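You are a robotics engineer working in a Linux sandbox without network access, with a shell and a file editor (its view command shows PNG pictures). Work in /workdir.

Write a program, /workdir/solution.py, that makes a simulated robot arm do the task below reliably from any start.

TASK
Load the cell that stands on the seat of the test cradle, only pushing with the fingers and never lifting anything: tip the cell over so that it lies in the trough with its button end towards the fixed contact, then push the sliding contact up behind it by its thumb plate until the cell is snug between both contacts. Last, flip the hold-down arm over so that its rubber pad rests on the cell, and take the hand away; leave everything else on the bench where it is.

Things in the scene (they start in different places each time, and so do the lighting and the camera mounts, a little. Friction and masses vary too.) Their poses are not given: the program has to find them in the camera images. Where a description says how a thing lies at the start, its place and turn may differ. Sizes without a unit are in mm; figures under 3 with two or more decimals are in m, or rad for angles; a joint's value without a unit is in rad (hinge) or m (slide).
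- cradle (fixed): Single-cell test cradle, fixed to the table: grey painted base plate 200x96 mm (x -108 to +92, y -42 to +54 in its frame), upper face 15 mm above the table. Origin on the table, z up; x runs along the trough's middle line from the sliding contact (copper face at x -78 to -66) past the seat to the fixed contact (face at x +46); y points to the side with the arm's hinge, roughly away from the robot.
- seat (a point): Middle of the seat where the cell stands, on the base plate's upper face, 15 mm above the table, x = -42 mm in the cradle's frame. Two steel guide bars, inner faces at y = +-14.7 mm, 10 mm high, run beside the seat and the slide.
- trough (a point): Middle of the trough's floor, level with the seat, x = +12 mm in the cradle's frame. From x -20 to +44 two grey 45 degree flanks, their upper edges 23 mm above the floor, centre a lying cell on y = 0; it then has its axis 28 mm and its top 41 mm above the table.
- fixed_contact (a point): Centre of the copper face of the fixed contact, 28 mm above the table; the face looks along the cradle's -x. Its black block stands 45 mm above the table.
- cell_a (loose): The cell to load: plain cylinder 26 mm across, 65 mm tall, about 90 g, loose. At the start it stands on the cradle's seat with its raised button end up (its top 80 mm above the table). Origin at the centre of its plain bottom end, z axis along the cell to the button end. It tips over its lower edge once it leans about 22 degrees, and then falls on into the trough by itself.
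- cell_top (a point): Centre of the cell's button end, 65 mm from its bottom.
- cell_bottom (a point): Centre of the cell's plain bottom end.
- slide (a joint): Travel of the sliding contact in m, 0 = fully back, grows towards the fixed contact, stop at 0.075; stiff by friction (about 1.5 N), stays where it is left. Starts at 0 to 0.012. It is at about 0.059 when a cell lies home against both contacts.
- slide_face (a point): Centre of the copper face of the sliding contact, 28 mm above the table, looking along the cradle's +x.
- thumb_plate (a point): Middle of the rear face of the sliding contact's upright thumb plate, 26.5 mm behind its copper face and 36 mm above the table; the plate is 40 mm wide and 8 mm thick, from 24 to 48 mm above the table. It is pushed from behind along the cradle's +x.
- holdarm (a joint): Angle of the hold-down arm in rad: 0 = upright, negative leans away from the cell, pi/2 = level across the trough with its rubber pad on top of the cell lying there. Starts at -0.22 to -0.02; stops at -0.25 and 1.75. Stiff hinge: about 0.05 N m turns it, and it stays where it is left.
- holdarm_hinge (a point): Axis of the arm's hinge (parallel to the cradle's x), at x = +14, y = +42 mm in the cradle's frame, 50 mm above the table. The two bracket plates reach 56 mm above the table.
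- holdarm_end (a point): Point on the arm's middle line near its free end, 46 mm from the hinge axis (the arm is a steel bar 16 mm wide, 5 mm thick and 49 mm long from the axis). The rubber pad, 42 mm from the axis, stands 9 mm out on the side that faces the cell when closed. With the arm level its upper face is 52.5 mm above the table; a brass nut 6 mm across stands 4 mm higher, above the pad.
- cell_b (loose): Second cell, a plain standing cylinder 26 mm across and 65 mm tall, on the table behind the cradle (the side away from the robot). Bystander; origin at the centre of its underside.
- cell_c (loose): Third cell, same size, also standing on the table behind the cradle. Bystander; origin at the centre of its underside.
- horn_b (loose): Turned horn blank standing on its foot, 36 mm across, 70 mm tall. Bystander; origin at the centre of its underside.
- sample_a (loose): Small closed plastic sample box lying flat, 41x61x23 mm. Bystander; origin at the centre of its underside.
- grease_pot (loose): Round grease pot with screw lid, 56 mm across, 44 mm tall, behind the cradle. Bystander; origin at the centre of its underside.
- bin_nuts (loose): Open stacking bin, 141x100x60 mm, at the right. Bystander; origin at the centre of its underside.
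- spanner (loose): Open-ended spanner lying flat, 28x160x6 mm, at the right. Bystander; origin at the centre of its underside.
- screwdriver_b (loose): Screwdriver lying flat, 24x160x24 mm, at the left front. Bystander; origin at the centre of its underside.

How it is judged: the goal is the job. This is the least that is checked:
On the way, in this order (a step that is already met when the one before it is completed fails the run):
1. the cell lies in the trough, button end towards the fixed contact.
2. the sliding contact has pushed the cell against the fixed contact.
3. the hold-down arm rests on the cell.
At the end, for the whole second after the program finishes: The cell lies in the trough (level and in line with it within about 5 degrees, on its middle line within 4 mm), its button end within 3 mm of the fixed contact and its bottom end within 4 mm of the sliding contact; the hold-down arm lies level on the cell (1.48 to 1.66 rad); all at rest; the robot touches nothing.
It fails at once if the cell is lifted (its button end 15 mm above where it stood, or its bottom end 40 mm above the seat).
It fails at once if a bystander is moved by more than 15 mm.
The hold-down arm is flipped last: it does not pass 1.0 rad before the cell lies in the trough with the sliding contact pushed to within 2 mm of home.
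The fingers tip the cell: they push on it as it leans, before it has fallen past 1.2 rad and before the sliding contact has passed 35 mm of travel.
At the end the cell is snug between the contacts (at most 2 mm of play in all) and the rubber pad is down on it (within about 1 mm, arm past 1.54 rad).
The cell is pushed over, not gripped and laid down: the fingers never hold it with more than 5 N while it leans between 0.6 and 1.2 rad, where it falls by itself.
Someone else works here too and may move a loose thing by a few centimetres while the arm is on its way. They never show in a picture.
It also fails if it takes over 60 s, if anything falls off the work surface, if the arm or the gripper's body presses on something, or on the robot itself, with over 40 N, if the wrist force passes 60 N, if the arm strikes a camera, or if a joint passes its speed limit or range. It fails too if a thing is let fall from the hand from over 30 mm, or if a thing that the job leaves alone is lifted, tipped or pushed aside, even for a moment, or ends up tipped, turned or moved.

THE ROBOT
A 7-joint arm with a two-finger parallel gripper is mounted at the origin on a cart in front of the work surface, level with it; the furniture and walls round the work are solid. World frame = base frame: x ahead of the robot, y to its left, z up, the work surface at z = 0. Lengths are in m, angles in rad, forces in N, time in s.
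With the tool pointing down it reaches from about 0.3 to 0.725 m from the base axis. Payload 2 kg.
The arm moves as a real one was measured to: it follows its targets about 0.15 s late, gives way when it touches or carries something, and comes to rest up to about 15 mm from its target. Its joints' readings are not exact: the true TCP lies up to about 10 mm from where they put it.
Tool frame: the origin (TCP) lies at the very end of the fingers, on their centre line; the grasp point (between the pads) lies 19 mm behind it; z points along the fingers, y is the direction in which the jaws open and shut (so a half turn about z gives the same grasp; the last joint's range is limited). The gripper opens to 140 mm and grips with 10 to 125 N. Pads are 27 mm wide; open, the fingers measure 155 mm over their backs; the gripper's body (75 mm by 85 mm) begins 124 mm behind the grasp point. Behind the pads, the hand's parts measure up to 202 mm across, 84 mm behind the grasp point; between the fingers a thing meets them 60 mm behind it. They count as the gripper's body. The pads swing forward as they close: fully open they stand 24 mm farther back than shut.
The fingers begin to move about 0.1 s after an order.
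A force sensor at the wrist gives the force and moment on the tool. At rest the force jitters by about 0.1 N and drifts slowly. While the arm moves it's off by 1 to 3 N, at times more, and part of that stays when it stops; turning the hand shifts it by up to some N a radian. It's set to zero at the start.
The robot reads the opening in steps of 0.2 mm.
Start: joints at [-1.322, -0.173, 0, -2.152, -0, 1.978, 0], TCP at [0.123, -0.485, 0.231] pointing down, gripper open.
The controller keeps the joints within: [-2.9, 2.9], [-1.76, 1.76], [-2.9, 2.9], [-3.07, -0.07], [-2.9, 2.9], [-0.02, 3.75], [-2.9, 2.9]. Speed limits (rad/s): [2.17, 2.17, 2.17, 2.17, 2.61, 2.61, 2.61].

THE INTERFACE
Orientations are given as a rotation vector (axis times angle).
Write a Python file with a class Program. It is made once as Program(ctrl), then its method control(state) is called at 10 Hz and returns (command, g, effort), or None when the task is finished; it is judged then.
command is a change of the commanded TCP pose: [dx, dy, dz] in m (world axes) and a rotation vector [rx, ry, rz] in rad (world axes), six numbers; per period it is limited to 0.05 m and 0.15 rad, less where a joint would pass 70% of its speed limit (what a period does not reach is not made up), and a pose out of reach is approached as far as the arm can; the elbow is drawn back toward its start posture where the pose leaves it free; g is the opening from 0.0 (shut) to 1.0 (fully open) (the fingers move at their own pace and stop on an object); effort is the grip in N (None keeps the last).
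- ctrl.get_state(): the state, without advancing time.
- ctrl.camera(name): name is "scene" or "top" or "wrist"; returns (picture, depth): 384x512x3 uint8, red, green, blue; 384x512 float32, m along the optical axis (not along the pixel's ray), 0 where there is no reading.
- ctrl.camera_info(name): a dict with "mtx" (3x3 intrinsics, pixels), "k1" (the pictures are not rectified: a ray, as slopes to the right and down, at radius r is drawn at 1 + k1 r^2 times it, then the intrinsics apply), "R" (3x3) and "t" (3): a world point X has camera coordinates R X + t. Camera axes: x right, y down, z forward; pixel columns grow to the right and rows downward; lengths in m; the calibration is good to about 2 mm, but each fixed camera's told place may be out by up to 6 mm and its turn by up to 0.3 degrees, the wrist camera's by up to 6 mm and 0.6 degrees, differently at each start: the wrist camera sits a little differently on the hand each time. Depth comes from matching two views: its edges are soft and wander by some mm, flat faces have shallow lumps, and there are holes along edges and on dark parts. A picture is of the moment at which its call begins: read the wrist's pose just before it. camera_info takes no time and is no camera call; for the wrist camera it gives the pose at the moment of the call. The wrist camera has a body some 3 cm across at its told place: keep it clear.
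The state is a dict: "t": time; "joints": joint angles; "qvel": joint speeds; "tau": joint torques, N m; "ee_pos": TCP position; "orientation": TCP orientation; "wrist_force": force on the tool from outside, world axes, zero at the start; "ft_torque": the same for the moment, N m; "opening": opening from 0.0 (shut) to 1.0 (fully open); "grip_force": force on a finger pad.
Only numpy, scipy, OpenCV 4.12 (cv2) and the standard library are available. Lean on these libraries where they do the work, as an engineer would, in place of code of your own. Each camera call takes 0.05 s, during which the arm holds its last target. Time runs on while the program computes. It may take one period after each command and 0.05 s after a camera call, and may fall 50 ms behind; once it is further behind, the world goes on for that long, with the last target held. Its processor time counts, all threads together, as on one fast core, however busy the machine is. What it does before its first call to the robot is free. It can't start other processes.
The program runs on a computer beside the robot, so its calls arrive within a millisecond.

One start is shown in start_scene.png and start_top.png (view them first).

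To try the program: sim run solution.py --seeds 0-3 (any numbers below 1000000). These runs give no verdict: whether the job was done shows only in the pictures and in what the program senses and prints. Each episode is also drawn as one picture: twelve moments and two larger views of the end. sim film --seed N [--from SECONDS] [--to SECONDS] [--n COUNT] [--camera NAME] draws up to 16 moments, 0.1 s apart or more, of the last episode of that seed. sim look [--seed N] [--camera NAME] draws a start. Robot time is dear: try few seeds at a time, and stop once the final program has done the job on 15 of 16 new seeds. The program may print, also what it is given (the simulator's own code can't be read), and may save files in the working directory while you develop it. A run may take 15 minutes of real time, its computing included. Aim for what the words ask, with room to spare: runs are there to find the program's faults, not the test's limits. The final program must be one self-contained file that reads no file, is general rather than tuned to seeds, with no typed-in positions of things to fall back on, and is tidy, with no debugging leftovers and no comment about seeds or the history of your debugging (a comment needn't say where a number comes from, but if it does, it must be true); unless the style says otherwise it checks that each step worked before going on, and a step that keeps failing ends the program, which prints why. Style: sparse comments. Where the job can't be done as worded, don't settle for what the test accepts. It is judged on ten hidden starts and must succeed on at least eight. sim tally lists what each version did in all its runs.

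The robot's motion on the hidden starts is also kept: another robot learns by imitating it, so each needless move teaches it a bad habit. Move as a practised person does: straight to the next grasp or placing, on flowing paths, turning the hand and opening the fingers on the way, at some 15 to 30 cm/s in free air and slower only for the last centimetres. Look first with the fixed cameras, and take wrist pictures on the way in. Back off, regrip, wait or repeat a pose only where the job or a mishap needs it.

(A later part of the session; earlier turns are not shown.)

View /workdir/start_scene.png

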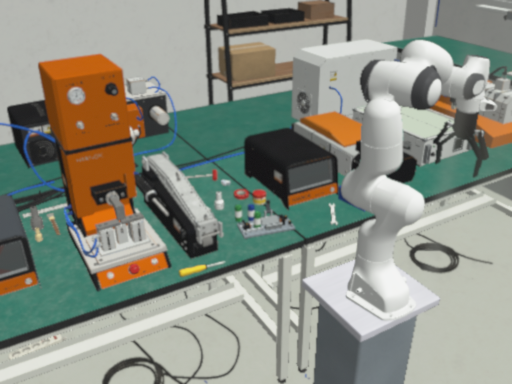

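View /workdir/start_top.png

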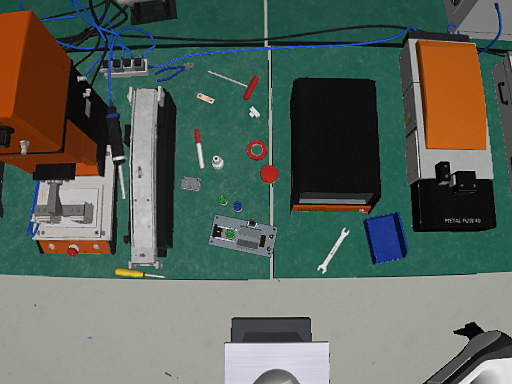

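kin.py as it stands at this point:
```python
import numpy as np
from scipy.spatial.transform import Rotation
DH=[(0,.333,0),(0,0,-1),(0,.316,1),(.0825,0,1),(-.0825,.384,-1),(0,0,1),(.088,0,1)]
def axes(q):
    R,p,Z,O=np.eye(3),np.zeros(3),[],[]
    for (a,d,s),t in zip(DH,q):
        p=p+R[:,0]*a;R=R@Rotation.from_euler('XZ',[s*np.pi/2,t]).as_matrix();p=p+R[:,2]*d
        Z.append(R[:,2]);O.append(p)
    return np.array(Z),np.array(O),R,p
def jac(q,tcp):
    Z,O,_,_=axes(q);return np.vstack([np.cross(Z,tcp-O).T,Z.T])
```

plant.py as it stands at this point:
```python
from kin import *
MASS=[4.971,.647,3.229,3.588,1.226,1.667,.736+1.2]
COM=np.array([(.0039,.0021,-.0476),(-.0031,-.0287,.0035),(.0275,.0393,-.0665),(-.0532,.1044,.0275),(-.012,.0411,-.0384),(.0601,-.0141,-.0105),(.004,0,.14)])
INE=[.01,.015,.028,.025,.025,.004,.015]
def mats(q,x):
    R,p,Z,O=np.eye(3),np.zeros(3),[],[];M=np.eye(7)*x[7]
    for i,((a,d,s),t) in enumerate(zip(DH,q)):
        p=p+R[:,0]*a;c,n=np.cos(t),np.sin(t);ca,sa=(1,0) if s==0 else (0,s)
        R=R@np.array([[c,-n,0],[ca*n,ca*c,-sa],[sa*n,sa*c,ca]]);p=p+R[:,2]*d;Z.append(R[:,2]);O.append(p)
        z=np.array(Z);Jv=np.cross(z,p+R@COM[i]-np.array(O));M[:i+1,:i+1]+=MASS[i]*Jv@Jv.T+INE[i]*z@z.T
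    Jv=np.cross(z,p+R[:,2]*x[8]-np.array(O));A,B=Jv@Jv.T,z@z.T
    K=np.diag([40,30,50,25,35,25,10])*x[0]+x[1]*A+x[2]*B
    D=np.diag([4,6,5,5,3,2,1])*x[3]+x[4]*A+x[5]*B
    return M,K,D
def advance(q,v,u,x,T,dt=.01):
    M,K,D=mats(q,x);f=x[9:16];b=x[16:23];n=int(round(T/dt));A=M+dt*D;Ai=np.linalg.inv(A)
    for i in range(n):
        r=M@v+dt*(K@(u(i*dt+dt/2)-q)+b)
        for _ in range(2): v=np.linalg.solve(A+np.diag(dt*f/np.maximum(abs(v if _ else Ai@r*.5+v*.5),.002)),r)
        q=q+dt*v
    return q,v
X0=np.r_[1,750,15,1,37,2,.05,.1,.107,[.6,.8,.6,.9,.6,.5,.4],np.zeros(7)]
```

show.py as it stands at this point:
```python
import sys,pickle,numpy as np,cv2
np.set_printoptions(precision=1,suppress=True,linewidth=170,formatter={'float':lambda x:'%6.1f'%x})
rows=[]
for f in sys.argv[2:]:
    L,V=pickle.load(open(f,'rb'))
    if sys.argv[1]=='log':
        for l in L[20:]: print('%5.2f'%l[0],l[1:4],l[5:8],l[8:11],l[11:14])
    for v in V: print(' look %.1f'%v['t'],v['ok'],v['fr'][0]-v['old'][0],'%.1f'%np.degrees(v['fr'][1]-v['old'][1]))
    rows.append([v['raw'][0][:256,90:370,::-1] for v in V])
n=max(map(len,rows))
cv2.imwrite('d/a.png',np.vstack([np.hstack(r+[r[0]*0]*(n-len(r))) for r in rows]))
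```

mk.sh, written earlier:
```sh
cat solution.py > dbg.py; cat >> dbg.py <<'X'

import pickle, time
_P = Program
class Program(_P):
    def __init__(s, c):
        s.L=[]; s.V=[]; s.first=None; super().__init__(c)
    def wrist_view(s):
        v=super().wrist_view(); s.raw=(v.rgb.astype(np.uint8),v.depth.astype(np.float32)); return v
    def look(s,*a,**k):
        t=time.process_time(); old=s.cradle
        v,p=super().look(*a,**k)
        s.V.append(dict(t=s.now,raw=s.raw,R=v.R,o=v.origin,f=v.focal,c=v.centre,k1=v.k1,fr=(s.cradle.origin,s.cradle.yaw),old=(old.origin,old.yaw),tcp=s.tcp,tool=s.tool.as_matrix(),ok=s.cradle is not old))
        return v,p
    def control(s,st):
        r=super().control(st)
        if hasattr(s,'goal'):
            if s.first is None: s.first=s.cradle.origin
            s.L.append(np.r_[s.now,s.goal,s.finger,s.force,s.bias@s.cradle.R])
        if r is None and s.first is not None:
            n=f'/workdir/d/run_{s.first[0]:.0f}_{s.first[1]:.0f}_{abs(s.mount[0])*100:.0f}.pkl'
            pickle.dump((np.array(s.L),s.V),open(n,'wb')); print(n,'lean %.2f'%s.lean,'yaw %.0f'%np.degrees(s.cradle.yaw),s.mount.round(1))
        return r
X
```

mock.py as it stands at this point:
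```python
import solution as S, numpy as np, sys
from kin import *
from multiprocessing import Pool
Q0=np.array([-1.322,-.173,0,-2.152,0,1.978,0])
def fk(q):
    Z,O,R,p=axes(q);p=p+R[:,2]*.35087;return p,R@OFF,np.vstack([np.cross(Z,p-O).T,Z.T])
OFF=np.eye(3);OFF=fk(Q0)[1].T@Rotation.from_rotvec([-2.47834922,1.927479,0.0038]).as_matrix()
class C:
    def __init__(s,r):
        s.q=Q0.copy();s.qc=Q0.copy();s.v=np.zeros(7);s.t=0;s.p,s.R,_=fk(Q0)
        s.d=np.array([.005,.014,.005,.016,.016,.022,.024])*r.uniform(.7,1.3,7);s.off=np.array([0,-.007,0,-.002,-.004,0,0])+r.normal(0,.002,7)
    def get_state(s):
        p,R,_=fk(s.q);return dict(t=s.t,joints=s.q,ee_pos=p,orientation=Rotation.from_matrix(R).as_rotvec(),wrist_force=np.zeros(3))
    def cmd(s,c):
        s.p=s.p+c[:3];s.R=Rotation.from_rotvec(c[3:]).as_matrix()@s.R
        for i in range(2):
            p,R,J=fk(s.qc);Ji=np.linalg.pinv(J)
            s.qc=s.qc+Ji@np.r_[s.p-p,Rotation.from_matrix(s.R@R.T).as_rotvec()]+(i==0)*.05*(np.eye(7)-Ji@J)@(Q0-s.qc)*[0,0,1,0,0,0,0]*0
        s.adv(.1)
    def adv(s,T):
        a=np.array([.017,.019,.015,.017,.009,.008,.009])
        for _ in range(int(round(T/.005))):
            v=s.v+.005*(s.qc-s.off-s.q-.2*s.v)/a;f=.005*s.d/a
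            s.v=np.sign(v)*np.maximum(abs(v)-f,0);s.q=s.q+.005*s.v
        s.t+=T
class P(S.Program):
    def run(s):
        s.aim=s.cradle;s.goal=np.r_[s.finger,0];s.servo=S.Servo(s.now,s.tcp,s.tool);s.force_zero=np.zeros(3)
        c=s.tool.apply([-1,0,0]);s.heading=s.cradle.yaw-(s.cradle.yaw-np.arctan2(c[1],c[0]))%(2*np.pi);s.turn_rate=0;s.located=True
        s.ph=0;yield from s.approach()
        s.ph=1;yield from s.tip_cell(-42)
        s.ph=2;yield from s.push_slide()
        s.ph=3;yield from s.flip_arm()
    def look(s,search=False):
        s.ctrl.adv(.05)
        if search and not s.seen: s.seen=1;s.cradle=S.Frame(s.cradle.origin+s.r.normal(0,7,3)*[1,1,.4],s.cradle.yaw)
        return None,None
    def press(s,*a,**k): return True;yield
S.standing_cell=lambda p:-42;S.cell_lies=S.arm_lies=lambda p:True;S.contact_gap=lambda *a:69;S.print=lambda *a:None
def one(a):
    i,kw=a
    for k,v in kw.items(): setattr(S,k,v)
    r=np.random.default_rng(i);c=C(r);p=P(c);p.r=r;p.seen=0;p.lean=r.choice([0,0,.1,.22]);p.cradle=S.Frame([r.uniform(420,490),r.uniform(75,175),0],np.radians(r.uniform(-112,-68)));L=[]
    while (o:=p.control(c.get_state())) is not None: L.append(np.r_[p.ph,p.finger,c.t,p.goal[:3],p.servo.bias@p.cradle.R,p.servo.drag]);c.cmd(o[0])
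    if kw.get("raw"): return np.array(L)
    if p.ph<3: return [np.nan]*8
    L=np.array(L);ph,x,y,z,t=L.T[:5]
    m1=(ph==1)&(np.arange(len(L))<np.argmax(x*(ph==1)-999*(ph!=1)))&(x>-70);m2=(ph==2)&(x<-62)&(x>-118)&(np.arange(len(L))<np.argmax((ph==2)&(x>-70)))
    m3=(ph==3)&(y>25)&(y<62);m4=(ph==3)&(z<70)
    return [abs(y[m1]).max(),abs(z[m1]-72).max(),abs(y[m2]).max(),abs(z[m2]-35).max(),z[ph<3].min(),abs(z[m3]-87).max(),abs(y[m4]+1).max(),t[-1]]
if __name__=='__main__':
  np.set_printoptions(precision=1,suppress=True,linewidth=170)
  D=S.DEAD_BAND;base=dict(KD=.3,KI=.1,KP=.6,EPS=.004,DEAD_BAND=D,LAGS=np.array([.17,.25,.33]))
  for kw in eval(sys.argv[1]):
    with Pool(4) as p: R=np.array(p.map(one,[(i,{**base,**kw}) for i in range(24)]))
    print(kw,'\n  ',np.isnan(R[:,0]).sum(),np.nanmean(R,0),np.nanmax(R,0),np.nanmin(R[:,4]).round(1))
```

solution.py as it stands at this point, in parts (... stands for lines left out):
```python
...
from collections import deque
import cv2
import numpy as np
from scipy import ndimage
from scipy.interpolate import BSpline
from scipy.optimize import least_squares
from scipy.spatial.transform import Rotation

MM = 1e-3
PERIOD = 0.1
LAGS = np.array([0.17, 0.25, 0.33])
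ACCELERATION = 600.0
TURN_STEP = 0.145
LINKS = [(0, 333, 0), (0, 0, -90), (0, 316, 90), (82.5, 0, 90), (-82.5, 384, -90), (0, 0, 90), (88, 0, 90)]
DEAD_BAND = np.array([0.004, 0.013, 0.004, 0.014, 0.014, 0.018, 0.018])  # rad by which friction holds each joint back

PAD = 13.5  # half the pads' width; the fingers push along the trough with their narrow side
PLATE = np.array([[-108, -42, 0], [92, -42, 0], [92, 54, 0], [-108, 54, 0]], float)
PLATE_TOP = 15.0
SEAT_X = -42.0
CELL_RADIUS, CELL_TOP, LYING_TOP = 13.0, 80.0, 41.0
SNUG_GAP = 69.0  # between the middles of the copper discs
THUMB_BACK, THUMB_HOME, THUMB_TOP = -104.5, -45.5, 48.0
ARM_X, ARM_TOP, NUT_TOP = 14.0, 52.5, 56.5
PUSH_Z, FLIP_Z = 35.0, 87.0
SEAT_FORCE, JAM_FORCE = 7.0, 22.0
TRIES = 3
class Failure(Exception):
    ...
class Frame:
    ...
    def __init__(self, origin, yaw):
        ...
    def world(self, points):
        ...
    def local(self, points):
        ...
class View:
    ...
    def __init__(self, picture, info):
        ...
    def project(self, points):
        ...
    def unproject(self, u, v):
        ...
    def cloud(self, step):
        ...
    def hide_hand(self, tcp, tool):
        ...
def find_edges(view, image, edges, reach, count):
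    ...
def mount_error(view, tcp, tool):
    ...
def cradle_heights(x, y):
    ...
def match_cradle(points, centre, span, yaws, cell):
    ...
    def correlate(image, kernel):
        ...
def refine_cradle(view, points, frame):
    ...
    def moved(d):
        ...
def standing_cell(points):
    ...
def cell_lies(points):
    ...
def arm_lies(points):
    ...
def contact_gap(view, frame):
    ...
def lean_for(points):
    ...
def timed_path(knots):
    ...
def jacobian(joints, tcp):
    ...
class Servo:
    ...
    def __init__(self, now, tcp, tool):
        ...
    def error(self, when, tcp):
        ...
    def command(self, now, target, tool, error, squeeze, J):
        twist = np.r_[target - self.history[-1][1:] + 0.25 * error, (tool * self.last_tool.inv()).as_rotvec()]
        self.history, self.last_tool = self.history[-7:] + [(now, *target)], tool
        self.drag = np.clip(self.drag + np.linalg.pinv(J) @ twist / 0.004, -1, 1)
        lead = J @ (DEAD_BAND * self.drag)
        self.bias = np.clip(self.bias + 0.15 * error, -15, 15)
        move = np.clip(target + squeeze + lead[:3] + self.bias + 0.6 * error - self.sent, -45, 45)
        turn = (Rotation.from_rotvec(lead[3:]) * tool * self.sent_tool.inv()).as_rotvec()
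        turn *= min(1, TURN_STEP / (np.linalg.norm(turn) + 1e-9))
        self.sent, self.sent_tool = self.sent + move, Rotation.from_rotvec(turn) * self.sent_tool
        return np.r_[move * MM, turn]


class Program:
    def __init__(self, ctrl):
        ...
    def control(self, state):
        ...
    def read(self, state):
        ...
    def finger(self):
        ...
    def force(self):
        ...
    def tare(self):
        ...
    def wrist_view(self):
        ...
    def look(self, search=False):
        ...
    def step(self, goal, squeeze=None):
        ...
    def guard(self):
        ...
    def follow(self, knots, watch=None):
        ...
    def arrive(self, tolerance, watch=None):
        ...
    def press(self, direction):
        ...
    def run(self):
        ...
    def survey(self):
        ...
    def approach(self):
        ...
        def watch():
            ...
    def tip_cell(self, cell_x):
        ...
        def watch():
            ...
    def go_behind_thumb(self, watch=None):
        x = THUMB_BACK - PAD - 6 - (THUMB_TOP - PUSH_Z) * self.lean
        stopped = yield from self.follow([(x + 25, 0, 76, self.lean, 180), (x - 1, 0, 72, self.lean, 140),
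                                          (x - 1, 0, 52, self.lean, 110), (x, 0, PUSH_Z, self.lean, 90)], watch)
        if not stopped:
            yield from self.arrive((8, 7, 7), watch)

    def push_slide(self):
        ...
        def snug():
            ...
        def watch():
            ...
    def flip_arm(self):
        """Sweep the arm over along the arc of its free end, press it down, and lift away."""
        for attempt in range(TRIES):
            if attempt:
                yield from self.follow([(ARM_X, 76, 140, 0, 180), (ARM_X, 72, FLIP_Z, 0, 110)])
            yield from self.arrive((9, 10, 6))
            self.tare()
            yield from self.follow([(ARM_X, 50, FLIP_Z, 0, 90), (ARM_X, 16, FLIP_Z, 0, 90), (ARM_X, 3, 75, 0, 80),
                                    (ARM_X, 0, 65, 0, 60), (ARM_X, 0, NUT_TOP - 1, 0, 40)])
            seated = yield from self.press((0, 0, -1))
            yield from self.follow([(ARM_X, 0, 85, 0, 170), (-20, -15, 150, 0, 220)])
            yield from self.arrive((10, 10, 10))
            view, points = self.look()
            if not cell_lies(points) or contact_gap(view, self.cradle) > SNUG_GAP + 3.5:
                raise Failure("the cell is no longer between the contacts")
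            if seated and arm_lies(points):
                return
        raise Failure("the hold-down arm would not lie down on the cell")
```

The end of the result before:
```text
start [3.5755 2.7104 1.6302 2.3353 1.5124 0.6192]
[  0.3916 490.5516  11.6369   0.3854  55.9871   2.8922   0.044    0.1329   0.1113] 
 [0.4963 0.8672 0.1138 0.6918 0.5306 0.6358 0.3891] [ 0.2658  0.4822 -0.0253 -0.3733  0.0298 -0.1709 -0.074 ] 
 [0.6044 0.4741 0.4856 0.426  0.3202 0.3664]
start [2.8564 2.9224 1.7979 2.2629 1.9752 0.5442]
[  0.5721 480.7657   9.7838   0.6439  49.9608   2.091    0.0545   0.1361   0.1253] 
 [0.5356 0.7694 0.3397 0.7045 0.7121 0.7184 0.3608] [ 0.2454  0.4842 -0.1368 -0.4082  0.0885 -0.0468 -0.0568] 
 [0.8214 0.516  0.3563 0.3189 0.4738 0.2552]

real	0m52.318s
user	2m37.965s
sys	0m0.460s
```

```bash
cd /workdir; export OMP_NUM_THREADS=1 OPENBLAS_NUM_THREADS=1; python3 - <<'E'
m=open('mock.py').read()
a=m.index("    def adv(s,T)");b=m.index("class P(")
m=m[:a]+'''    def adv(s,T):
        s.hist=s.hist[-3:]+[(s.t+s.x[6]+.01,s.qc.copy())]
        def u(t):
            return [q for tt,q in s.hist if tt<=s.t+t][-1]
        s.q,s.v=plant.advance(s.q,s.v,u,s.x,T);s.t+=T
'''+m[b:]
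m=m.replace("from kin import *","from kin import *\nimport plant")
m=m.replace("        s.d=np.array","        w=r.uniform(-.2,1.2);s.x=np.load('d/x0.npy')*w+np.load('d/x1.npy')*(1-w);s.x[9:16]*=r.uniform(.75,1.25,7);s.x[[1,2,4,5,7]]*=r.uniform(.85,1.15,5);s.x[6]=r.uniform(.035,.07);s.x[16:]+=r.normal(0,.12,7);s.hist=[(-1,Q0)]\n        s.d=np.array")
m=m.replace("+(i==0)*.05*(np.eye(7)-Ji@J)@(Q0-s.qc)*[0,0,1,0,0,0,0]*0","+(i==0)*.05*(np.eye(7)-Ji@J)@(Q0-s.qc)")
m=m.replace("def press(s,*a,**k): return True;yield","def press(s,*a,**k):\n        for _ in range(3): yield s.step(s.goal,np.zeros(3))\n        return True")
m=m.replace("D=S.DEAD_BAND;base=dict(KD=.3,KI=.1,KP=.6,EPS=.004,DEAD_BAND=D,LAGS=np.array([.17,.25,.33]))","base=dict(KD=0,KI=.15,KP=.2,EPS=.004,FF=1,LAGS=np.array([.17,.25,.33]))")
m=m.replace("z[ph<3].min(),","z[ph<3].min(),abs(x[(ph==3)&(np.arange(len(L))<np.argmin(z+999*(ph!=3)))&(y<62)]-14).max(),").replace("[np.nan]*8","[np.nan]*9")
open('mock.py','w').write(m)
E
python3 -c "
from mock import *
np.set_printoptions(precision=1,suppress=True,linewidth=170)
print(np.array([one((i,{})) for i in range(6)]))"
python3 - <<'E'
s=open('solution.py').read()
def rep(a,b):
    global s
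    assert a in s,a
    s=s.replace(a,b)
a=s.index("DEAD_BAND = ");b=s.index("\n",a)
s=s[:a]+'''FRICTION = np.array([0.5, 0.8, 0.25, 0.7, 0.6, 0.65, 0.35])
STEADY_TORQUE = np.array([0.25, 0.48, -0.08, -0.39, 0.06, -0.1, -0.06])
JOINT_STIFFNESS = np.diag([20.0, 15, 25, 12, 17, 12, 5])
KD,KI,KP,EPS,FF=0,0,0,0,0'''+s[b:]
rep("0.25 * error","KD * error");rep("/ 0.004","/ EPS");rep("0.15 * error","KI * error");rep("0.6 * error","KP * error")
rep("        lead = J @ (DEAD_BAND * self.drag)\n","""        flange = (J[:3] + np.cross(J[3:].T, tool.apply([0, 0, -235])).T) * MM
        stiffness = JOINT_STIFFNESS + 490 * flange.T @ flange + 10.5 * J[3:].T @ J[3:]
        lead = J @ np.linalg.solve(stiffness, FF * FRICTION * self.drag - STEADY_TORQUE)
""")
open('solution.py','w').write(s)
E
time python3 mock.py "[dict(FF=0,KI=.3,KP=.4),{},dict(KP=0),dict(KI=.08),dict(KI=.25),dict(KP=.4),dict(KD=.1),dict(KD=.25),dict(FF=.7),dict(EPS=.01),dict(EPS=.002),dict(LAGS=np.array([.14,.22,.3])),dict(LAGS=np.array([.15,.25,.4]))]"
```

```text
[[ 3.   3.7  5.9  0.4 29.7  7.3  0.5  6.7 11.1]
 [ 3.3  3.5  1.8  1.1 26.6  6.4  2.2  7.5 11.3]
 [ 3.   4.6  2.6  1.  29.6  9.2  1.8  7.7 11. ]
 [ 3.4  3.8  2.6  2.  27.9  8.3  2.9  8.6 11.2]
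 [ 2.9  3.5 11.6  3.5 26.6  9.2  1.3  9.7 11.8]
 [ 4.1  4.1  1.3  2.8 24.5  8.6  2.1  7.2 11. ]]
{'FF': 0, 'KI': 0.3, 'KP': 0.4} 
   0 [ 5.5  3.1  8.1  2.5 28.5  5.1  2.3  7.9 11. ] [ 7.3  5.  10.5  5.6 31.9  7.9  4.9 11.4 11.1] 25.8
{} 
   0 [ 2.9  4.7  3.   2.2 29.4  7.5  1.8  3.4 11. ] [ 6.6  6.9  6.4  6.3 31.1 10.3  3.6  6.3 11.2] 27.4
{'KP': 0} 
   0 [ 3.3  5.4  3.1  2.1 29.4  8.4  2.   3.6 11. ] [ 6.9  8.1  7.3  3.7 31.2 11.6  3.4  6.8 11.2] 27.2
{'KI': 0.08} 
   0 [ 2.7  4.2  2.6  1.9 30.   6.8  1.4  2.9 11. ] [ 6.7  6.4  5.3  6.7 31.7  9.4  2.9  5.2 11.2] 28.3
{'KI': 0.25} 
   0 [ 3.1  5.   3.2  3.  28.6  7.6  2.7  3.9 11. ] [ 6.   7.3  6.7  4.8 30.2 10.3  5.2  7.  11.3] 26.6
{'KP': 0.4} 
   0 [ 2.7  4.2  3.   2.4 29.2  6.6  1.8  3.2 11. ] [ 6.3  6.2  5.7  3.9 30.9  9.6  4.3  5.9 11.2] 27.1
{'KD': 0.1} 
   0 [ 2.5  4.6  2.8  2.2 29.4  7.5  1.7  3.3 11. ] [ 5.4  7.9  5.8  6.3 31.  10.4  3.5  6.2 11.2] 27.6
{'KD': 0.25} 
   0 [ 2.   4.3  2.6  2.3 29.4  7.3  1.6  3.3 11. ] [ 4.5  6.2  5.7  6.3 31.  10.5  3.4  6.2 11.2] 27.3
{'FF': 0.7} 
   0 [ 3.4  3.6  3.4  1.5 29.9  6.7  1.8  4.  11. ] [ 5.1  4.9  6.4  3.7 31.9  9.2  3.1  7.1 11.2] 28.0
{'EPS': 0.01} 
   0 [ 3.3  4.7  3.1  2.5 29.1  7.8  1.9  3.6 11. ] [ 5.7  6.7  6.7  3.9 30.6 11.2  4.1  6.1 11.2] 26.6
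{'EPS': 0.002} 
   0 [ 2.5  4.5  2.7  2.  29.6  7.5  1.7  3.5 11. ] [ 6.5  7.   6.1  6.3 31.1 10.1  3.4  6.3 11.2] 27.6
{'LAGS': array([0.1, 0.2, 0.3])} 
   0 [ 3.5  4.5  3.1  2.1 28.1  7.3  1.7  2.9 10.9] [ 6.1  6.4  6.9  3.8 29.8  9.6  4.   5.4 11.1] 26.1
{'LAGS': array([0.1, 0.2, 0.4])} 
   0 [ 2.8  5.1  2.9  2.2 30.2  8.1  1.6  3.7 11. ] [ 6.9  7.4  6.3  4.  31.9 10.7  3.4  6.7 11.2] 28.3

real	1m2.475s
user	3m50.982s
sys	0m1.624s
```

```bash
cd /workdir; export OMP_NUM_THREADS=1 OPENBLAS_NUM_THREADS=1; python3 -c "
from mock import *
np.set_printoptions(linewidth=190,formatter={'float':lambda x:'%6.1f'%x})
for l in one((2,dict(raw=1,KD=.25,KI=.08,KP=.3,EPS=.004,FF=.9)))[28:]: print(l[[4,1,2,3,5,6,7,8,9,10]],l[11:].round())"
```

```text
[   2.8  -16.5  -54.9  181.7  -56.7  -18.9  172.0    0.4   -0.8   -0.4] [   1.0    1.0    1.0    1.0   -0.0    1.0    1.0]
[   3.0  -33.1  -37.9  173.4  -74.1   -5.0  161.4    0.6   -0.8   -0.4] [   1.0    1.0    1.0    1.0   -1.0    1.0    1.0]
[   3.1  -56.0  -21.0  167.5  -79.1   -0.9  151.4    0.7   -0.6   -0.5] [   1.0    1.0    1.0    1.0   -1.0    1.0    1.0]
[   3.2  -67.2  -11.9  162.2  -79.9    0.0  138.1    0.7   -0.5   -0.5] [   1.0    1.0    1.0   -1.0   -1.0    1.0    1.0]
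[   3.3  -75.7   -5.2  154.0  -79.2    0.0  115.8    0.8   -0.3   -0.5] [   0.0    1.0    1.0   -1.0   -1.0    1.0    1.0]
[   3.4  -80.7   -0.2  137.8  -78.7    0.0  101.9    0.9   -0.3   -0.6] [  -0.0    1.0    1.0   -1.0   -1.0    1.0    1.0]
[   3.5  -79.7    0.7  124.2  -78.3    0.0   89.0    0.9   -0.3   -0.6] [  -1.0    1.0    1.0   -1.0   -1.0    1.0    1.0]
[   3.6  -77.6    0.9  109.0  -77.8    0.0   77.2    0.8   -0.4   -0.6] [  -1.0    1.0    1.0   -1.0   -1.0    1.0    1.0]
[   3.7  -75.8    0.7   94.2  -77.6    0.0   70.5    0.7   -0.4   -0.6] [  -1.0    1.0    1.0   -1.0   -1.0    1.0    1.0]
[   3.8  -75.0    0.4   81.3  -77.5    0.0   69.0    0.5   -0.4   -0.4] [  -1.0    1.0    1.0   -1.0   -1.0    1.0    1.0]
[   3.9  -75.4    0.3   71.9  -74.5    0.0   69.1    0.4   -0.5   -0.2] [  -1.0    0.0    0.0   -1.0   -0.0    1.0   -1.0]
[   4.0  -76.4    0.3   67.1  -68.5    0.0   69.6    0.3   -0.5    0.0] [  -1.0   -1.0   -1.0   -1.0    1.0   -0.0   -1.0]
[   4.1  -75.2    0.2   66.6  -62.7    0.0   70.9    0.3   -0.5    0.2] [  -1.0   -1.0   -1.0   -1.0    1.0   -1.0   -1.0]
[   4.2  -71.2    0.9   67.8  -56.9    0.0   72.4    0.3   -0.5    0.3] [  -1.0   -1.0   -1.0   -1.0    1.0   -1.0   -1.0]
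[   4.3  -64.8   -0.2   69.5  -51.0    0.0   73.4    0.2   -0.5    0.4] [  -1.0   -1.0   -1.0   -1.0    1.0   -1.0   -1.0]
[   4.4  -58.1   -1.2   71.5  -45.0    0.0   74.2    0.1   -0.4    0.4] [  -1.0   -1.0   -1.0   -1.0    1.0   -1.0   -1.0]
[   4.5  -51.9   -1.6   73.2  -39.6    0.0   74.9   -0.0   -0.3    0.4] [  -1.0   -1.0   -1.0   -1.0    1.0   -1.0   -1.0]
[   4.6  -46.4   -1.5   74.4  -38.5    0.0   75.0   -0.2   -0.2    0.4] [  -1.0   -1.0   -1.0   -1.0    1.0   -1.0   -1.0]
[   4.7  -41.5   -1.5   75.1  -41.6    0.0   75.0   -0.3   -0.1    0.3] [  -0.0   -0.0   -0.0   -0.0    0.0   -1.0    1.0]
[   4.8  -38.7   -1.5   75.1  -50.5    0.0   75.2   -0.4    0.0    0.3] [   1.0    1.0    1.0    1.0   -0.0   -1.0    1.0]
[   4.9  -39.8   -1.9   74.9  -65.5    0.0   75.3   -0.5    0.2    0.3] [   1.0    1.0    1.0    1.0   -1.0   -1.0    1.0]
[   5.0  -46.7   -2.4   74.9  -83.2    0.0   75.3   -0.5    0.3    0.3] [   1.0    1.0    1.0    1.0   -1.0   -1.0    1.0]
[   5.1  -59.4   -2.6   75.2 -100.6    0.0   74.9   -0.5    0.5    0.3] [   1.0    1.0    1.0    1.0   -1.0   -1.0    1.0]
[   5.2  -75.9   -2.9   75.6 -115.2    0.0   73.3   -0.4    0.6    0.3] [   1.0    1.0    1.0    1.0   -1.0   -0.0    1.0]
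[   5.3  -93.4   -3.3   75.9 -124.6    0.0   65.3   -0.3    0.7    0.2] [   1.0    1.0    1.0    1.0   -1.0    1.0    1.0]
[   5.5 -113.3   -3.7   75.2 -124.7    0.0   49.5   -0.3    1.0    0.1] [   0.0    1.0    1.0   -1.0   -1.0    1.0    1.0]
[   5.6 -121.5   -1.8   69.5 -124.1    0.0   36.7   -0.4    1.1   -0.3] [  -0.0    1.0    1.0   -1.0   -1.0    1.0    1.0]
[   5.8 -121.2    0.6   56.0 -124.0    0.0   35.0   -0.6    1.0   -0.7] [  -0.0    1.0    1.0   -1.0   -1.0    1.0    1.0]
[   5.9 -121.5    1.6   39.7 -121.0    0.0   35.0   -0.8    0.9   -0.8] [  -1.0    0.0    1.0   -1.0   -0.0    1.0   -1.0]
[   6.0 -124.2    1.5   30.7 -112.8    0.0   35.0   -0.8    0.8   -0.4] [  -1.0   -1.0   -0.0   -1.0    1.0    1.0   -1.0]
[   6.1 -123.0    1.9   30.3 -103.8    0.0   35.0   -0.6    0.6   -0.0] [  -1.0   -1.0   -1.0   -1.0    1.0    1.0   -1.0]
[   6.2 -119.2    2.9   32.3  -95.0    0.0   35.0   -0.4    0.4    0.2] [  -1.0   -1.0   -1.0   -1.0    1.0    1.0   -1.0]
[   6.3 -111.5    3.7   34.2  -86.4    0.0   35.0   -0.2    0.2    0.2] [  -1.0   -1.0   -1.0   -1.0    1.0    1.0   -1.0]
[   6.4 -101.5    3.5   35.1  -78.1    0.0   35.0   -0.1   -0.0    0.2] [  -1.0   -1.0   -1.0   -1.0    1.0    1.0   -1.0]
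[   6.5  -91.4    2.6   35.2  -70.8    0.0   35.0   -0.0   -0.2    0.2] [  -1.0   -1.0   -1.0   -1.0    1.0    1.0   -1.0]
[   6.6  -82.4    1.7   34.8  -64.7    0.0   35.0   -0.0   -0.3    0.2] [  -1.0   -1.0   -1.0   -1.0    1.0    1.0   -1.0]
[   6.7  -74.7    1.1   34.5  -59.7    0.0   35.0   -0.0   -0.4    0.2] [  -1.0   -1.0   -1.0   -1.0    1.0    1.0   -1.0]
[   6.8  -68.2    1.0   34.4  -58.0    0.0   35.0    0.0   -0.5    0.3] [  -1.0   -1.0   -1.0   -1.0    1.0    1.0   -1.0]
[   6.9  -63.0    1.0   34.4  -58.0    0.0   35.0    0.0   -0.5    0.3] [  -1.0   -1.0   -1.0   -1.0    1.0    1.0   -1.0]
[   7.0  -59.8    1.1   34.4  -58.0    0.0   35.0    0.0   -0.5    0.3] [  -1.0   -1.0   -1.0   -1.0    1.0    1.0   -1.0]
[   7.1  -58.7    1.1   34.5  -58.0    0.0   35.0    0.0   -0.5    0.3] [  -1.0   -1.0   -1.0   -1.0    1.0    1.0   -1.0]
[   7.2  -58.5    1.1   34.6  -60.0    0.1   37.2    0.0   -0.6    0.3] [  -1.0   -1.0   -0.0   -1.0    1.0   -1.0   -1.0]
[   7.3  -58.7    1.0   34.7  -63.6    0.8   45.3    0.1   -0.6    0.4] [   0.0   -1.0    1.0    1.0    1.0   -1.0   -1.0]
[   7.4  -59.6    0.5   35.6  -64.7    2.6   59.0    0.1   -0.7    0.5] [  -0.0   -1.0    1.0    1.0    1.0   -1.0   -1.0]
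[   7.5  -61.8    0.1   39.8  -63.1    5.7   70.0    0.1   -0.6    0.6] [  -1.0   -1.0    1.0    1.0    1.0   -1.0   -1.0]
[   7.6  -63.5    1.2   49.1  -59.0   14.1   78.4    0.1   -0.6    0.8] [  -1.0   -0.0   -0.0    1.0    0.0   -1.0   -1.0]
[   7.8  -62.7    3.8   61.7  -47.5   37.0   85.7    0.1   -0.5    1.0] [  -1.0    1.0   -1.0    1.0   -1.0   -1.0    1.0]
[   7.9  -57.9   11.3   78.5  -37.3   52.6   87.5    0.1   -0.3    0.9] [  -1.0    1.0   -1.0    1.0   -1.0   -1.0    1.0]
[   8.0  -51.4   22.9   88.1  -23.4   63.6   88.2    0.1   -0.0    0.7] [  -1.0    1.0   -1.0    1.0   -1.0   -1.0    1.0]
[   8.1  -40.7   37.7   94.8   -7.4   69.7   88.1    0.0    0.2    0.3] [  -1.0    1.0   -1.0    1.0   -1.0   -1.0   -1.0]
[   8.2  -27.1   51.7   96.6    5.5   71.7   87.5   -0.1    0.5   -0.1] [  -1.0    1.0   -1.0    1.0   -1.0   -0.0   -1.0]
[   8.3  -12.0   62.6   93.8   12.6   72.0   87.1   -0.2    0.6   -0.3] [  -1.0    1.0   -1.0    1.0   -1.0    1.0   -1.0]
[   8.4    1.7   69.5   88.8   14.0   72.0   87.0   -0.4    0.7   -0.4] [  -1.0    1.0   -1.0    1.0   -1.0    1.0   -1.0]
[   8.5   10.8   72.5   84.6   14.0   69.0   87.0   -0.6    0.6   -0.2] [  -1.0   -1.0   -0.0   -1.0    1.0    1.0   -1.0]
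[   8.6   15.1   73.4   82.9   14.0   60.8   87.0   -0.8    0.5    0.2] [  -1.0   -1.0    1.0   -1.0    1.0    1.0   -1.0]
[   8.7   14.1   72.7   83.7   14.0   51.8   87.0   -0.9    0.2    0.4] [  -1.0   -1.0    1.0   -1.0    1.0    1.0   -1.0]
[   8.8   10.2   68.3   85.1   14.0   42.8   87.0   -0.6   -0.1    0.5] [  -1.0   -1.0    1.0   -1.0    1.0    1.0   -1.0]
[   8.9    7.1   60.3   86.2   14.0   33.8   87.0   -0.1   -0.3    0.6] [  -1.0   -1.0    1.0   -1.0    1.0    1.0   -1.0]
[   9.0    6.3   50.3   86.8   14.0   24.8   86.6    0.4   -0.5    0.6] [  -1.0   -1.0    1.0   -1.0    1.0    1.0   -1.0]
[   9.1    7.0   39.9   87.1   14.0   16.1   84.7    0.8   -0.6    0.6] [  -1.0   -1.0    1.0   -1.0    1.0    1.0   -1.0]
[   9.2    8.4   29.9   86.7   14.0    8.8   80.3    1.2   -0.7    0.6] [  -1.0   -1.0    1.0   -1.0    1.0    1.0   -1.0]
[   9.3   10.6   20.5   85.5   14.0    3.5   74.1    1.4   -0.7    0.6] [  -1.0   -1.0    0.0   -1.0    1.0    1.0   -1.0]
[   9.4   13.0   12.1   82.6   14.0    0.9   67.5    1.5   -0.6    0.5] [  -1.0    1.0    1.0   -1.0   -1.0    1.0   -0.0]
[   9.5   15.1    5.6   77.9   14.0    0.2   61.7    1.4   -0.6    0.5] [  -1.0    1.0    1.0   -1.0   -1.0    1.0    1.0]
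[   9.6   16.0    2.0   71.5   14.0    0.0   56.9    1.3   -0.5    0.4] [  -1.0    1.0    1.0   -1.0   -1.0    1.0    1.0]
[   9.7   17.6   -0.1   65.6   14.0    0.0   55.5    1.0   -0.4    0.4] [  -1.0    1.0    1.0   -1.0   -1.0    1.0    1.0]
[   9.8   18.5   -1.0   60.4   14.0    0.0   55.5    1.0   -0.4    0.4] [  -1.0    1.0    1.0   -1.0   -1.0    1.0    1.0]
[   9.9   17.9   -0.8   56.9   14.0    0.0   55.5    1.0   -0.4    0.4] [  -1.0    1.0    1.0   -1.0   -1.0    1.0    1.0]
[  10.0   17.3   -0.5   55.1   14.0    0.0   55.5    1.0   -0.4    0.4] [  -1.0    1.0    1.0   -1.0   -1.0    1.0    1.0]
[  10.1   17.4   -0.2   54.5   13.9   -0.0   58.5    0.7   -0.4    0.5] [  -0.0   -1.0    1.0   -0.0    1.0   -1.0   -0.0]
[  10.2   17.4   -0.2   54.5   12.9   -0.5   67.4    0.4   -0.4    0.6] [   1.0   -1.0    1.0    1.0    1.0   -1.0   -1.0]
[  10.3   16.5   -1.5   55.5    9.4   -2.0   81.9    0.2   -0.3    0.8] [   1.0   -1.0    1.0    1.0    1.0   -1.0   -1.0]
[  10.4   14.2   -1.9   60.5    3.7   -4.6   98.9    0.2   -0.2    1.0] [   1.0   -1.0    1.0    1.0    1.0   -1.0   -1.0]
[  10.5   10.8   -1.9   71.0   -3.5   -7.7  116.2    0.2   -0.2    1.2] [   1.0   -1.0    1.0    1.0    1.0   -1.0   -1.0]
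[  10.6    5.8   -3.0   86.5  -11.1  -11.1  132.4    0.2   -0.2    1.4] [   1.0   -1.0   -0.0    1.0    1.0   -1.0   -1.0]
[  10.7   -1.0   -5.8  105.1  -16.6  -13.5  143.4    0.2   -0.2    1.5] [   1.0   -1.0   -1.0    1.0    1.0   -1.0   -1.0]
[  10.8   -8.8  -10.0  124.1  -19.5  -14.8  149.0    0.3   -0.2    1.5] [   1.0   -1.0   -1.0    1.0    1.0   -1.0   -1.0]
[  10.9  -15.4  -14.4  140.2  -20.0  -15.0  150.0    0.4   -0.1    1.3] [   1.0   -1.0   -1.0    1.0    1.0   -1.0   -1.0]
```

```bash
cd /workdir; export OMP_NUM_THREADS=1 OPENBLAS_NUM_THREADS=1; python3 - <<'E'
s=open('solution.py').read()
def rep(a,b):
    global s
    assert a in s,a
    s=s.replace(a,b)
rep("KD,KI,KP,EPS,FF=0,0,0,0,0\n","")
rep("KD * error","0.2 * error");rep("/ EPS","/ 0.004");rep("KI * error","0.08 * error");rep("KP * error","0.3 * error");rep("FF * FRICTION","FRICTION")
rep("FRICTION = np.array([0.5, 0.8, 0.25, 0.7, 0.6, 0.65, 0.35])","FRICTION = np.array([0.45, 0.72, 0.22, 0.63, 0.54, 0.58, 0.32])")
rep("ACCELERATION = 600.0","ACCELERATION = 500.0")
rep("(x - 1, 0, 52, self.lean, 110), (x, 0, PUSH_Z, self.lean, 90)","(x - 1, 0, 52, self.lean, 90), (x, 0, PUSH_Z + 1, self.lean, 60)")
rep("(ARM_X, 0, 65, 0, 60), (ARM_X, 0, NUT_TOP - 1, 0, 40)","(ARM_X, 1, 65, 0, 60), (ARM_X, 1, NUT_TOP - 1, 0, 40)")
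rep("(ARM_X, 3, 75, 0, 80)","(ARM_X, 4, 75, 0, 70)")
open('solution.py','w').write(s)
E
mv d/run* d/old; sh mk.sh; sim run dbg.py --seeds 2,6,7 ; python3 show.py log d/run_450_160* 
```

```text
seed 2: ran (13.15 s)
  peaks (forces smoothed over 0.04 s; joint_speed as a share of its limit): {'wrist_N': 9.87, 'joint_speed': 0.33}
  printed:
     look 3.2 True [-22. -18. 180.] shift [-0.3  5.  -1.2] cell None False False gap nan
     look 3.5 True [-73.  -4. 159.] shift [-0.6  0.1 -0.7] cell -40.3 False False gap 123.3
     look 5.8 True [-88.  -3.  76.] shift [ 1.7 -0.3  0.3] cell None True False gap 122.3
    press 8.0 True [-57.7  -0.6  35.2] [-8.3 -0.6 -3.3]
     look 8.4 True [-66.   7.  62.] shift [ 0.  -0.6 -0.7] cell None True False gap 69.0
    press 10.8 True [14.5 -0.1 55.9] [ 2.1 -3.5  7.7]
     look 11.8 True [-18. -17. 152.] shift [-0.3  0.   0.5] cell None True True gap 70.2
    Done: the cell is loaded and held down.
    /workdir/d/run_450_160_421.pkl lean 0.20 yaw -106 [-4.2  1.6  1.6]
seed 6: ran (13.15 s)
  peaks (forces smoothed over 0.04 s; joint_speed as a share of its limit): {'wrist_N': 9.83, 'joint_speed': 0.31}
  printed:
     look 2.8 True [-22. -41. 183.] shift [-2.9 13.3 -3.6] cell -39.0 False False gap nan
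     look 3.2 True [-76.  -4. 151.] shift [-0.8  0.5 -1.4] cell -38.9 False False gap 118.1
     look 5.4 True [-89.  -1.  78.] shift [ 0.9 -1.2 -0.6] cell None True False gap 117.5
    press 7.8 True [-57.9   1.2  35.8] [-8.4  0.5 -1.2]
     look 8.2 True [-71.   3.  62.] shift [-0.  -0.6 -0.3] cell None True False gap 69.0
    press 10.8 True [15.  -1.  55.5] [ 0.3 -3.2  7.6]
     look 11.8 True [-20. -18. 152.] shift [0.3 0.2 1.2] cell None True True gap 70.2
    Done: the cell is loaded and held down.
    /workdir/d/run_455_45_71.pkl lean 0.00 yaw -94 [-0.7  2.   7.4]
seed 7: ran (13.45 s)
  peaks (forces smoothed over 0.04 s; joint_speed as a share of its limit): {'wrist_N': 9.0, 'joint_speed': 0.32}
  printed:
     look 3.1 True [-16. -35. 178.] shift [-5.2 13.7  1.5] cell None False False gap nan
     look 3.5 True [-78.  -4. 150.] shift [-0.6  0.7 -1.1] cell -43.2 False False gap 116.8
     look 5.6 True [-93.  -1.  78.] shift [ 1.7 -0.5 -0.1] cell None True False gap 115.8
    press 8.1 True [-56.7   2.   35.6] [-8.   0.8 -1.3]
     look 8.6 True [-71.   1.  63.] shift [ 0.  -0.7 -0.3] cell None True False gap 68.8
    press 11.1 True [13.9 -1.3 55.8] [ 0.3 -3.2  7.6]
     look 12.1 True [-18. -17. 152.] shift [-0.1 -0.3  0.7] cell None True True gap 70.0
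    Done: the cell is loaded and held down.
    /workdir/d/run_465_130_29.pkl lean 0.02 yaw -100 [-0.3 -0.9  4.4]
seed 2 drawn, picture: /workdir/pics/film_17_2.png
seed 6 drawn, picture: /workdir/pics/film_17_6.png
seed 7 drawn, picture: /workdir/pics/film_17_7.png
3 run
 2.10 [ 197.4  -52.2  193.9] [ 263.4  -69.5  202.0] [  -0.9    0.3   -0.4] [  -0.4   -1.1   -0.2]
 2.20 [ 169.9  -47.0  192.0] [ 237.8  -61.5  198.6] [  -1.9   -1.6   -1.9] [  -0.4   -1.0   -0.2]
 2.30 [ 142.7  -41.8  190.1] [ 210.9  -55.5  195.9] [  -0.4    1.3   -0.4] [  -0.3   -1.0   -0.2]
 2.40 [ 115.6  -36.7  188.3] [ 182.8  -49.5  194.6] [  -0.3   -3.0    0.4] [  -0.3   -1.0   -0.3]
 2.50 [  88.9  -31.6  186.4] [ 154.6  -44.3  193.2] [   0.4   -0.5   -0.0] [  -0.3   -1.0   -0.3]
 2.60 [  62.5  -26.6  184.6] [ 126.9  -39.7  191.1] [  -0.4   -0.2    0.5] [  -0.2   -1.0   -0.4]
 2.70 [  36.9  -21.7  182.8] [ 100.3  -34.9  189.1] [   0.6   -1.3   -0.5] [  -0.2   -1.0   -0.4]
 2.80 [  12.2  -17.1  180.6] [  73.5  -30.3  187.3] [   0.4   -1.7   -2.7] [  -0.1   -1.0   -0.5]
 2.90 [ -11.2  -12.7  178.1] [  45.9  -26.4  185.6] [  -1.5   -2.7   -0.8] [  -0.0   -0.9   -0.5]
 3.00 [ -33.2   -8.6  175.1] [  18.6  -23.2  183.8] [   0.0   -0.1    0.8] [   0.2   -0.8   -0.6]
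 3.10 [ -53.0   -5.0  171.2] [  -3.2  -18.5  181.6] [  -1.0   -0.4   -0.7] [   0.3   -0.7   -0.7]
 3.20 [ -72.5   -1.4  161.2] [ -21.8  -18.1  179.9] [   0.7   -1.2    0.7] [   0.3   -0.6   -0.7]
 3.35 [ -78.5   -0.3  152.3] [ -49.2  -12.1  173.5] [  -0.4    0.5    1.2] [   0.3   -0.5   -0.8]
 3.45 [ -80.0    0.0  140.7] [ -61.9   -7.5  167.5] [  -1.1   -1.3    1.1] [   0.1   -0.5   -0.9]
 3.55 [ -79.3    0.0  118.6] [ -73.2   -3.6  158.9] [  -1.9    0.4    1.2] [   0.1   -0.5   -1.0]
 3.70 [ -78.8    0.0  104.6] [ -80.7   -1.4  138.7] [   0.1   -0.4    0.3] [   0.2   -0.5   -0.9]
 3.80 [ -78.4    0.0   91.4] [ -80.5    0.3  125.9] [  -1.7   -0.3    2.6] [   0.2   -0.5   -0.9]
 3.90 [ -77.9    0.0   79.5] [ -78.4    0.4  109.5] [  -0.6   -1.2    0.9] [   0.2   -0.6   -0.8]
 4.00 [ -77.6    0.0   71.8] [ -77.2   -0.1   94.2] [  -1.6   -0.0   -0.5] [   0.2   -0.6   -0.5]
 4.10 [ -77.5    0.0   69.1] [ -77.4   -0.5   81.6] [   0.5   -0.3   -0.6] [   0.1   -0.5   -0.3]
 4.20 [ -77.5    0.0   69.0] [ -78.0   -0.5   72.3] [  -0.5   -1.4   -0.2] [   0.1   -0.5    0.0]
 4.30 [ -75.0    0.0   69.0] [ -78.6   -0.0   67.2] [  -0.5    0.2   -0.7] [   0.2   -0.5    0.3]
 4.40 [ -69.1    0.0   69.4] [ -78.1    0.3   66.3] [  -0.9    0.0    0.3] [   0.3   -0.5    0.6]
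 4.50 [ -63.2    0.0   70.3] [ -77.1    1.4   67.0] [  -1.9   -1.5    0.8] [   0.4   -0.7    0.7]
 4.60 [ -57.4    0.0   71.9] [ -74.0    1.5   68.5] [  -0.9   -0.4    0.4] [   0.6   -0.8    0.8]
 4.70 [ -51.5    0.0   73.1] [ -67.2    1.6   69.6] [   0.5   -0.1    1.1] [   0.6   -0.9    0.8]
 4.80 [ -45.6    0.0   73.9] [ -60.1    1.6   70.9] [  -0.9   -0.1   -0.2] [   0.6   -1.0    0.8]
 4.90 [ -39.7    0.0   74.7] [ -54.2    1.2   72.5] [  -0.2   -0.6    0.2] [   0.6   -1.1    0.8]
 5.00 [ -36.9    0.0   75.0] [ -49.0    0.7   73.9] [  -0.4   -1.2   -1.6] [   0.6   -1.1    0.8]
 5.10 [ -36.8    0.0   75.0] [ -43.0    0.4   74.7] [   0.3    0.4   -1.1] [   0.6   -1.2    0.8]
 5.20 [ -39.4    0.0   75.0] [ -37.6    0.4   75.0] [   0.2   -0.6   -1.0] [   0.5   -1.2    0.8]
 5.30 [ -46.9    0.0   75.1] [ -35.4    0.5   75.4] [   0.2   -0.8   -0.4] [   0.4   -1.2    0.7]
 5.40 [ -59.3    0.0   75.3] [ -37.6   -0.1   75.6] [  -0.7   -1.2   -0.1] [   0.3   -1.2    0.7]
 5.50 [ -76.3    0.0   75.3] [ -44.1   -1.0   76.2] [   0.8   -2.1   -0.3] [   0.3   -1.2    0.6]
 5.60 [ -93.9    0.0   75.2] [ -54.7   -2.0   77.0] [  -1.1   -1.5    0.9] [   0.3   -1.0    0.5]
 5.70 [-110.0    0.0   74.5] [ -69.7   -2.6   77.1] [  -0.2    0.3    0.5] [   0.4   -0.9    0.4]
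 5.80 [-124.4    0.0   69.9] [ -88.1   -2.8   75.7] [  -0.2    0.2   -0.3] [   0.4   -0.8    0.4]
 5.95 [-127.5    0.0   63.6] [-109.4   -2.9   74.2] [   0.1   -1.3   -0.9] [   0.4   -0.6    0.3]
 6.05 [-127.4    0.0   53.9] [-118.6   -1.2   72.8] [   0.1   -1.9    2.0] [   0.3   -0.5    0.2]
 6.15 [-127.1    0.0   45.3] [-126.8   -1.1   68.6] [  -2.2   -1.0    0.9] [   0.4   -0.4    0.0]
 6.25 [-126.7    0.0   38.5] [-129.8   -1.8   59.8] [   0.5   -0.9    0.9] [   0.5   -0.3   -0.1]
 6.35 [-126.6    0.0   36.0] [-128.5   -1.0   48.5] [  -2.4   -1.5    0.1] [   0.6   -0.2    0.0]
 6.45 [-124.1    0.0   35.9] [-125.7    0.2   38.4] [   0.1    0.9   -0.4] [   0.5   -0.2    0.3]
 6.55 [-116.7    0.0   35.7] [-124.7    1.0   32.9] [  -0.4    1.7   -1.3] [   0.4   -0.3    0.7]
 6.65 [-107.7    0.0   35.4] [-124.2    1.1   32.5] [   0.3    0.0   -1.4] [   0.3   -0.4    1.0]
 6.75 [ -98.9    0.0   35.2] [-121.3    0.4   33.8] [  -1.5    1.4   -0.8] [   0.5   -0.4    1.1]
 6.85 [ -90.1    0.0   35.0] [-113.9   -0.5   36.1] [  -2.2    1.2   -0.9] [   0.6   -0.4    1.1]
 6.95 [ -81.7    0.0   35.0] [-106.1   -0.7   37.3] [  -2.3    1.0   -1.1] [   0.8   -0.4    1.0]
 7.05 [ -73.9    0.0   35.0] [ -97.3   -0.9   36.7] [  -2.3    0.3   -0.2] [   0.9   -0.3    0.9]
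 7.15 [ -67.3    0.0   35.0] [ -88.8   -1.3   36.5] [  -2.3    2.5   -0.9] [   1.1   -0.2    0.8]
 7.25 [ -61.8    0.0   35.0] [ -81.3   -1.8   36.8] [  -1.8    0.2   -1.0] [   1.4   -0.1    0.6]
 7.35 [ -58.3    0.0   35.0] [ -74.2   -1.7   36.1] [  -2.5   -2.3    0.5] [   1.6    0.0    0.6]
 7.45 [ -58.0    0.0   35.0] [ -67.4   -1.2   35.6] [  -1.7   -1.0    0.2] [   1.8    0.1    0.5]
 7.55 [ -58.0    0.0   35.0] [ -61.2   -0.3   35.1] [  -2.3   -0.3    0.6] [   1.8    0.1    0.5]
 7.65 [ -58.0    0.0   35.0] [ -57.8   -0.4   35.2] [  -6.0   -0.2   -5.8] [   1.8    0.1    0.5]
 7.75 [ -58.0    0.0   35.0] [ -57.9   -0.5   35.3] [  -4.9   -0.2   -3.2] [   1.8    0.1    0.5]
 7.85 [ -58.0    0.0   35.0] [ -57.8   -0.5   35.3] [  -6.6   -0.2   -3.4] [   1.8    0.1    0.5]
 7.95 [ -59.7    0.0   36.8] [ -57.7   -0.6   35.2] [  -8.3   -0.6   -3.3] [   1.8    0.2    0.5]
 8.05 [ -63.1    0.6   43.4] [ -57.7   -0.6   35.3] [  -8.6   -0.1   -4.6] [   1.7    0.2    0.5]
 8.15 [ -64.7    2.1   55.6] [ -58.3   -0.5   35.7] [   0.1    0.5   -0.8] [   1.7    0.3    0.5]
 8.25 [ -63.9    4.2   66.7] [ -59.9    0.3   39.1] [  -0.1   -0.1   -1.6] [   1.5    0.3    0.7]
 8.35 [ -61.1    9.8   75.1] [ -63.8    2.7   48.1] [  -1.0   -0.1   -1.1] [   1.6    0.2    0.8]
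 8.45 [ -51.9   28.2   84.1] [ -65.6    6.6   61.8] [   0.3    2.0   -1.2] [   1.7    0.1    0.8]
 8.60 [ -43.4   44.5   86.6] [ -61.5   12.0   78.8] [  -0.6    0.7   -0.7] [   1.7    0.1    0.6]
 8.70 [ -32.7   57.2   87.9] [ -55.2   19.7   84.8] [  -1.4   -0.3   -1.2] [   1.8    0.2    0.4]
 8.80 [ -18.7   65.9   88.3] [ -45.1   35.2   89.6] [  -0.3    0.2    1.4] [   1.7    0.3    0.2]
 8.90 [  -3.7   70.5   88.0] [ -33.1   52.3   91.2] [  -1.0    1.1    0.8] [   1.5    0.2    0.0]
 9.00 [   7.0   71.8   87.4] [ -20.5   64.7   89.1] [  -0.1   -0.2   -0.0] [   1.3   -0.0   -0.0]
 9.10 [  12.8   72.0   87.1] [  -7.3   70.4   86.8] [   0.7    0.6   -0.4] [   1.0   -0.1    0.0]
 9.20 [  14.0   72.0   87.0] [   3.6   73.7   85.3] [  -0.5    1.6   -2.4] [   0.9   -0.3    0.2]
 9.30 [  14.0   69.5   87.0] [  10.8   74.2   84.9] [   1.2    0.5   -0.6] [   0.7   -0.5    0.4]
 9.40 [  14.0   62.1   87.0] [  13.3   72.9   85.9] [   0.1   -0.3    0.1] [   0.7   -0.6    0.4]
 9.50 [  14.0   53.1   87.0] [  13.8   71.2   87.2] [   0.8    0.4   -0.4] [   0.7   -0.7    0.4]
 9.60 [  14.0   44.1   87.0] [  13.6   66.8   87.0] [   1.6    1.5   -0.7] [   0.7   -0.8    0.4]
 9.70 [  14.0   35.1   87.0] [  12.0   58.4   85.7] [   1.0    1.7    0.1] [   0.9   -0.9    0.5]
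 9.80 [  14.0   26.1   86.7] [  10.7   49.5   85.2] [   1.3    1.8   -0.2] [   1.1   -0.9    0.6]
 9.90 [  14.0   17.4   85.1] [  10.8   42.5   85.8] [   0.1    2.0   -1.4] [   1.3   -1.1    0.7]
10.00 [  14.0   10.1   81.1] [  11.6   34.6   86.1] [  -0.4    0.8    0.6] [   1.4   -1.4    0.8]
10.10 [  14.0    5.2   75.4] [  12.6   25.6   85.9] [   0.4    2.5   -0.6] [   1.5   -1.6    0.7]
10.20 [  14.0    2.3   69.3] [  13.4   16.3   84.1] [   1.1    0.8    0.5] [   1.6   -1.8    0.6]
10.30 [  14.0    1.3   63.4] [  14.0    8.5   79.9] [   0.3    1.7   -0.2] [   1.6   -1.8    0.5]
10.40 [  14.0    1.0   58.4] [  14.3    3.7   74.0] [  -0.2   -0.3    0.1] [   1.6   -1.8    0.4]
10.50 [  14.0    1.0   55.6] [  14.5    1.3   68.1] [  -0.7   -1.0    1.3] [   1.5   -1.7    0.3]
10.60 [  14.0    1.0   55.5] [  14.6   -0.0   62.1] [  -0.7   -1.1    0.7] [   1.5   -1.6    0.2]
10.70 [  14.0    1.0   55.5] [  14.7   -0.5   56.8] [  -1.9   -0.5    0.5] [   1.5   -1.6    0.2]
10.80 [  13.9    0.9   58.0] [  14.5   -0.1   55.9] [   2.1   -3.5    7.7] [   1.4   -1.5    0.2]
10.90 [  13.2    0.4   65.4] [  14.5   -0.1   55.9] [   2.1   -3.1    7.4] [   1.4   -1.4    0.2]
11.00 [  10.6   -1.0   77.6] [  14.6   -0.3   56.2] [   0.5   -0.2   -0.8] [   1.3   -1.3    0.3]
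11.10 [   5.5   -3.5   93.7] [  14.6   -0.4   59.4] [   0.6   -1.7   -1.5] [   1.3   -1.3    0.5]
11.20 [  -1.2   -6.6  110.9] [  12.8    0.7   69.2] [   0.1    0.2   -0.5] [   1.2   -1.3    0.7]
11.30 [  -8.7  -10.0  127.3] [   8.2    0.6   84.9] [   0.8   -0.6   -0.5] [   1.2   -1.5    0.7]
11.40 [ -14.5  -12.6  139.3] [   1.4   -2.2  103.8] [   1.4    0.4    0.7] [   1.2   -1.6    0.7]
11.50 [ -18.3  -14.3  146.8] [  -6.0   -6.8  122.8] [  -0.2   -1.0   -0.5] [   1.2   -1.6    0.5]
11.60 [ -19.8  -14.9  149.7] [ -12.6  -11.7  138.4] [   0.1   -0.8    0.4] [   1.3   -1.6    0.2]
11.70 [ -20.0  -15.0  150.0] [ -17.0  -15.5  148.3] [  -0.7   -0.8    0.6] [   1.4   -1.5   -0.2]
11.80 [ -20.0  -15.0  150.0] [ -18.3  -17.1  151.6] [  -0.1   -1.0    1.1] [   1.4   -1.5   -0.2]
 look 3.2 True [   4.9   -1.0   -1.2] -0.6
 look 3.5 True [   0.3    0.5   -0.7] -0.0
 look 5.8 True [  -0.7   -1.6    0.3] 0.1
 look 8.4 True [  -0.5    0.1   -0.7] 0.0
 look 11.8 True [   0.1    0.2    0.5] -0.1
```

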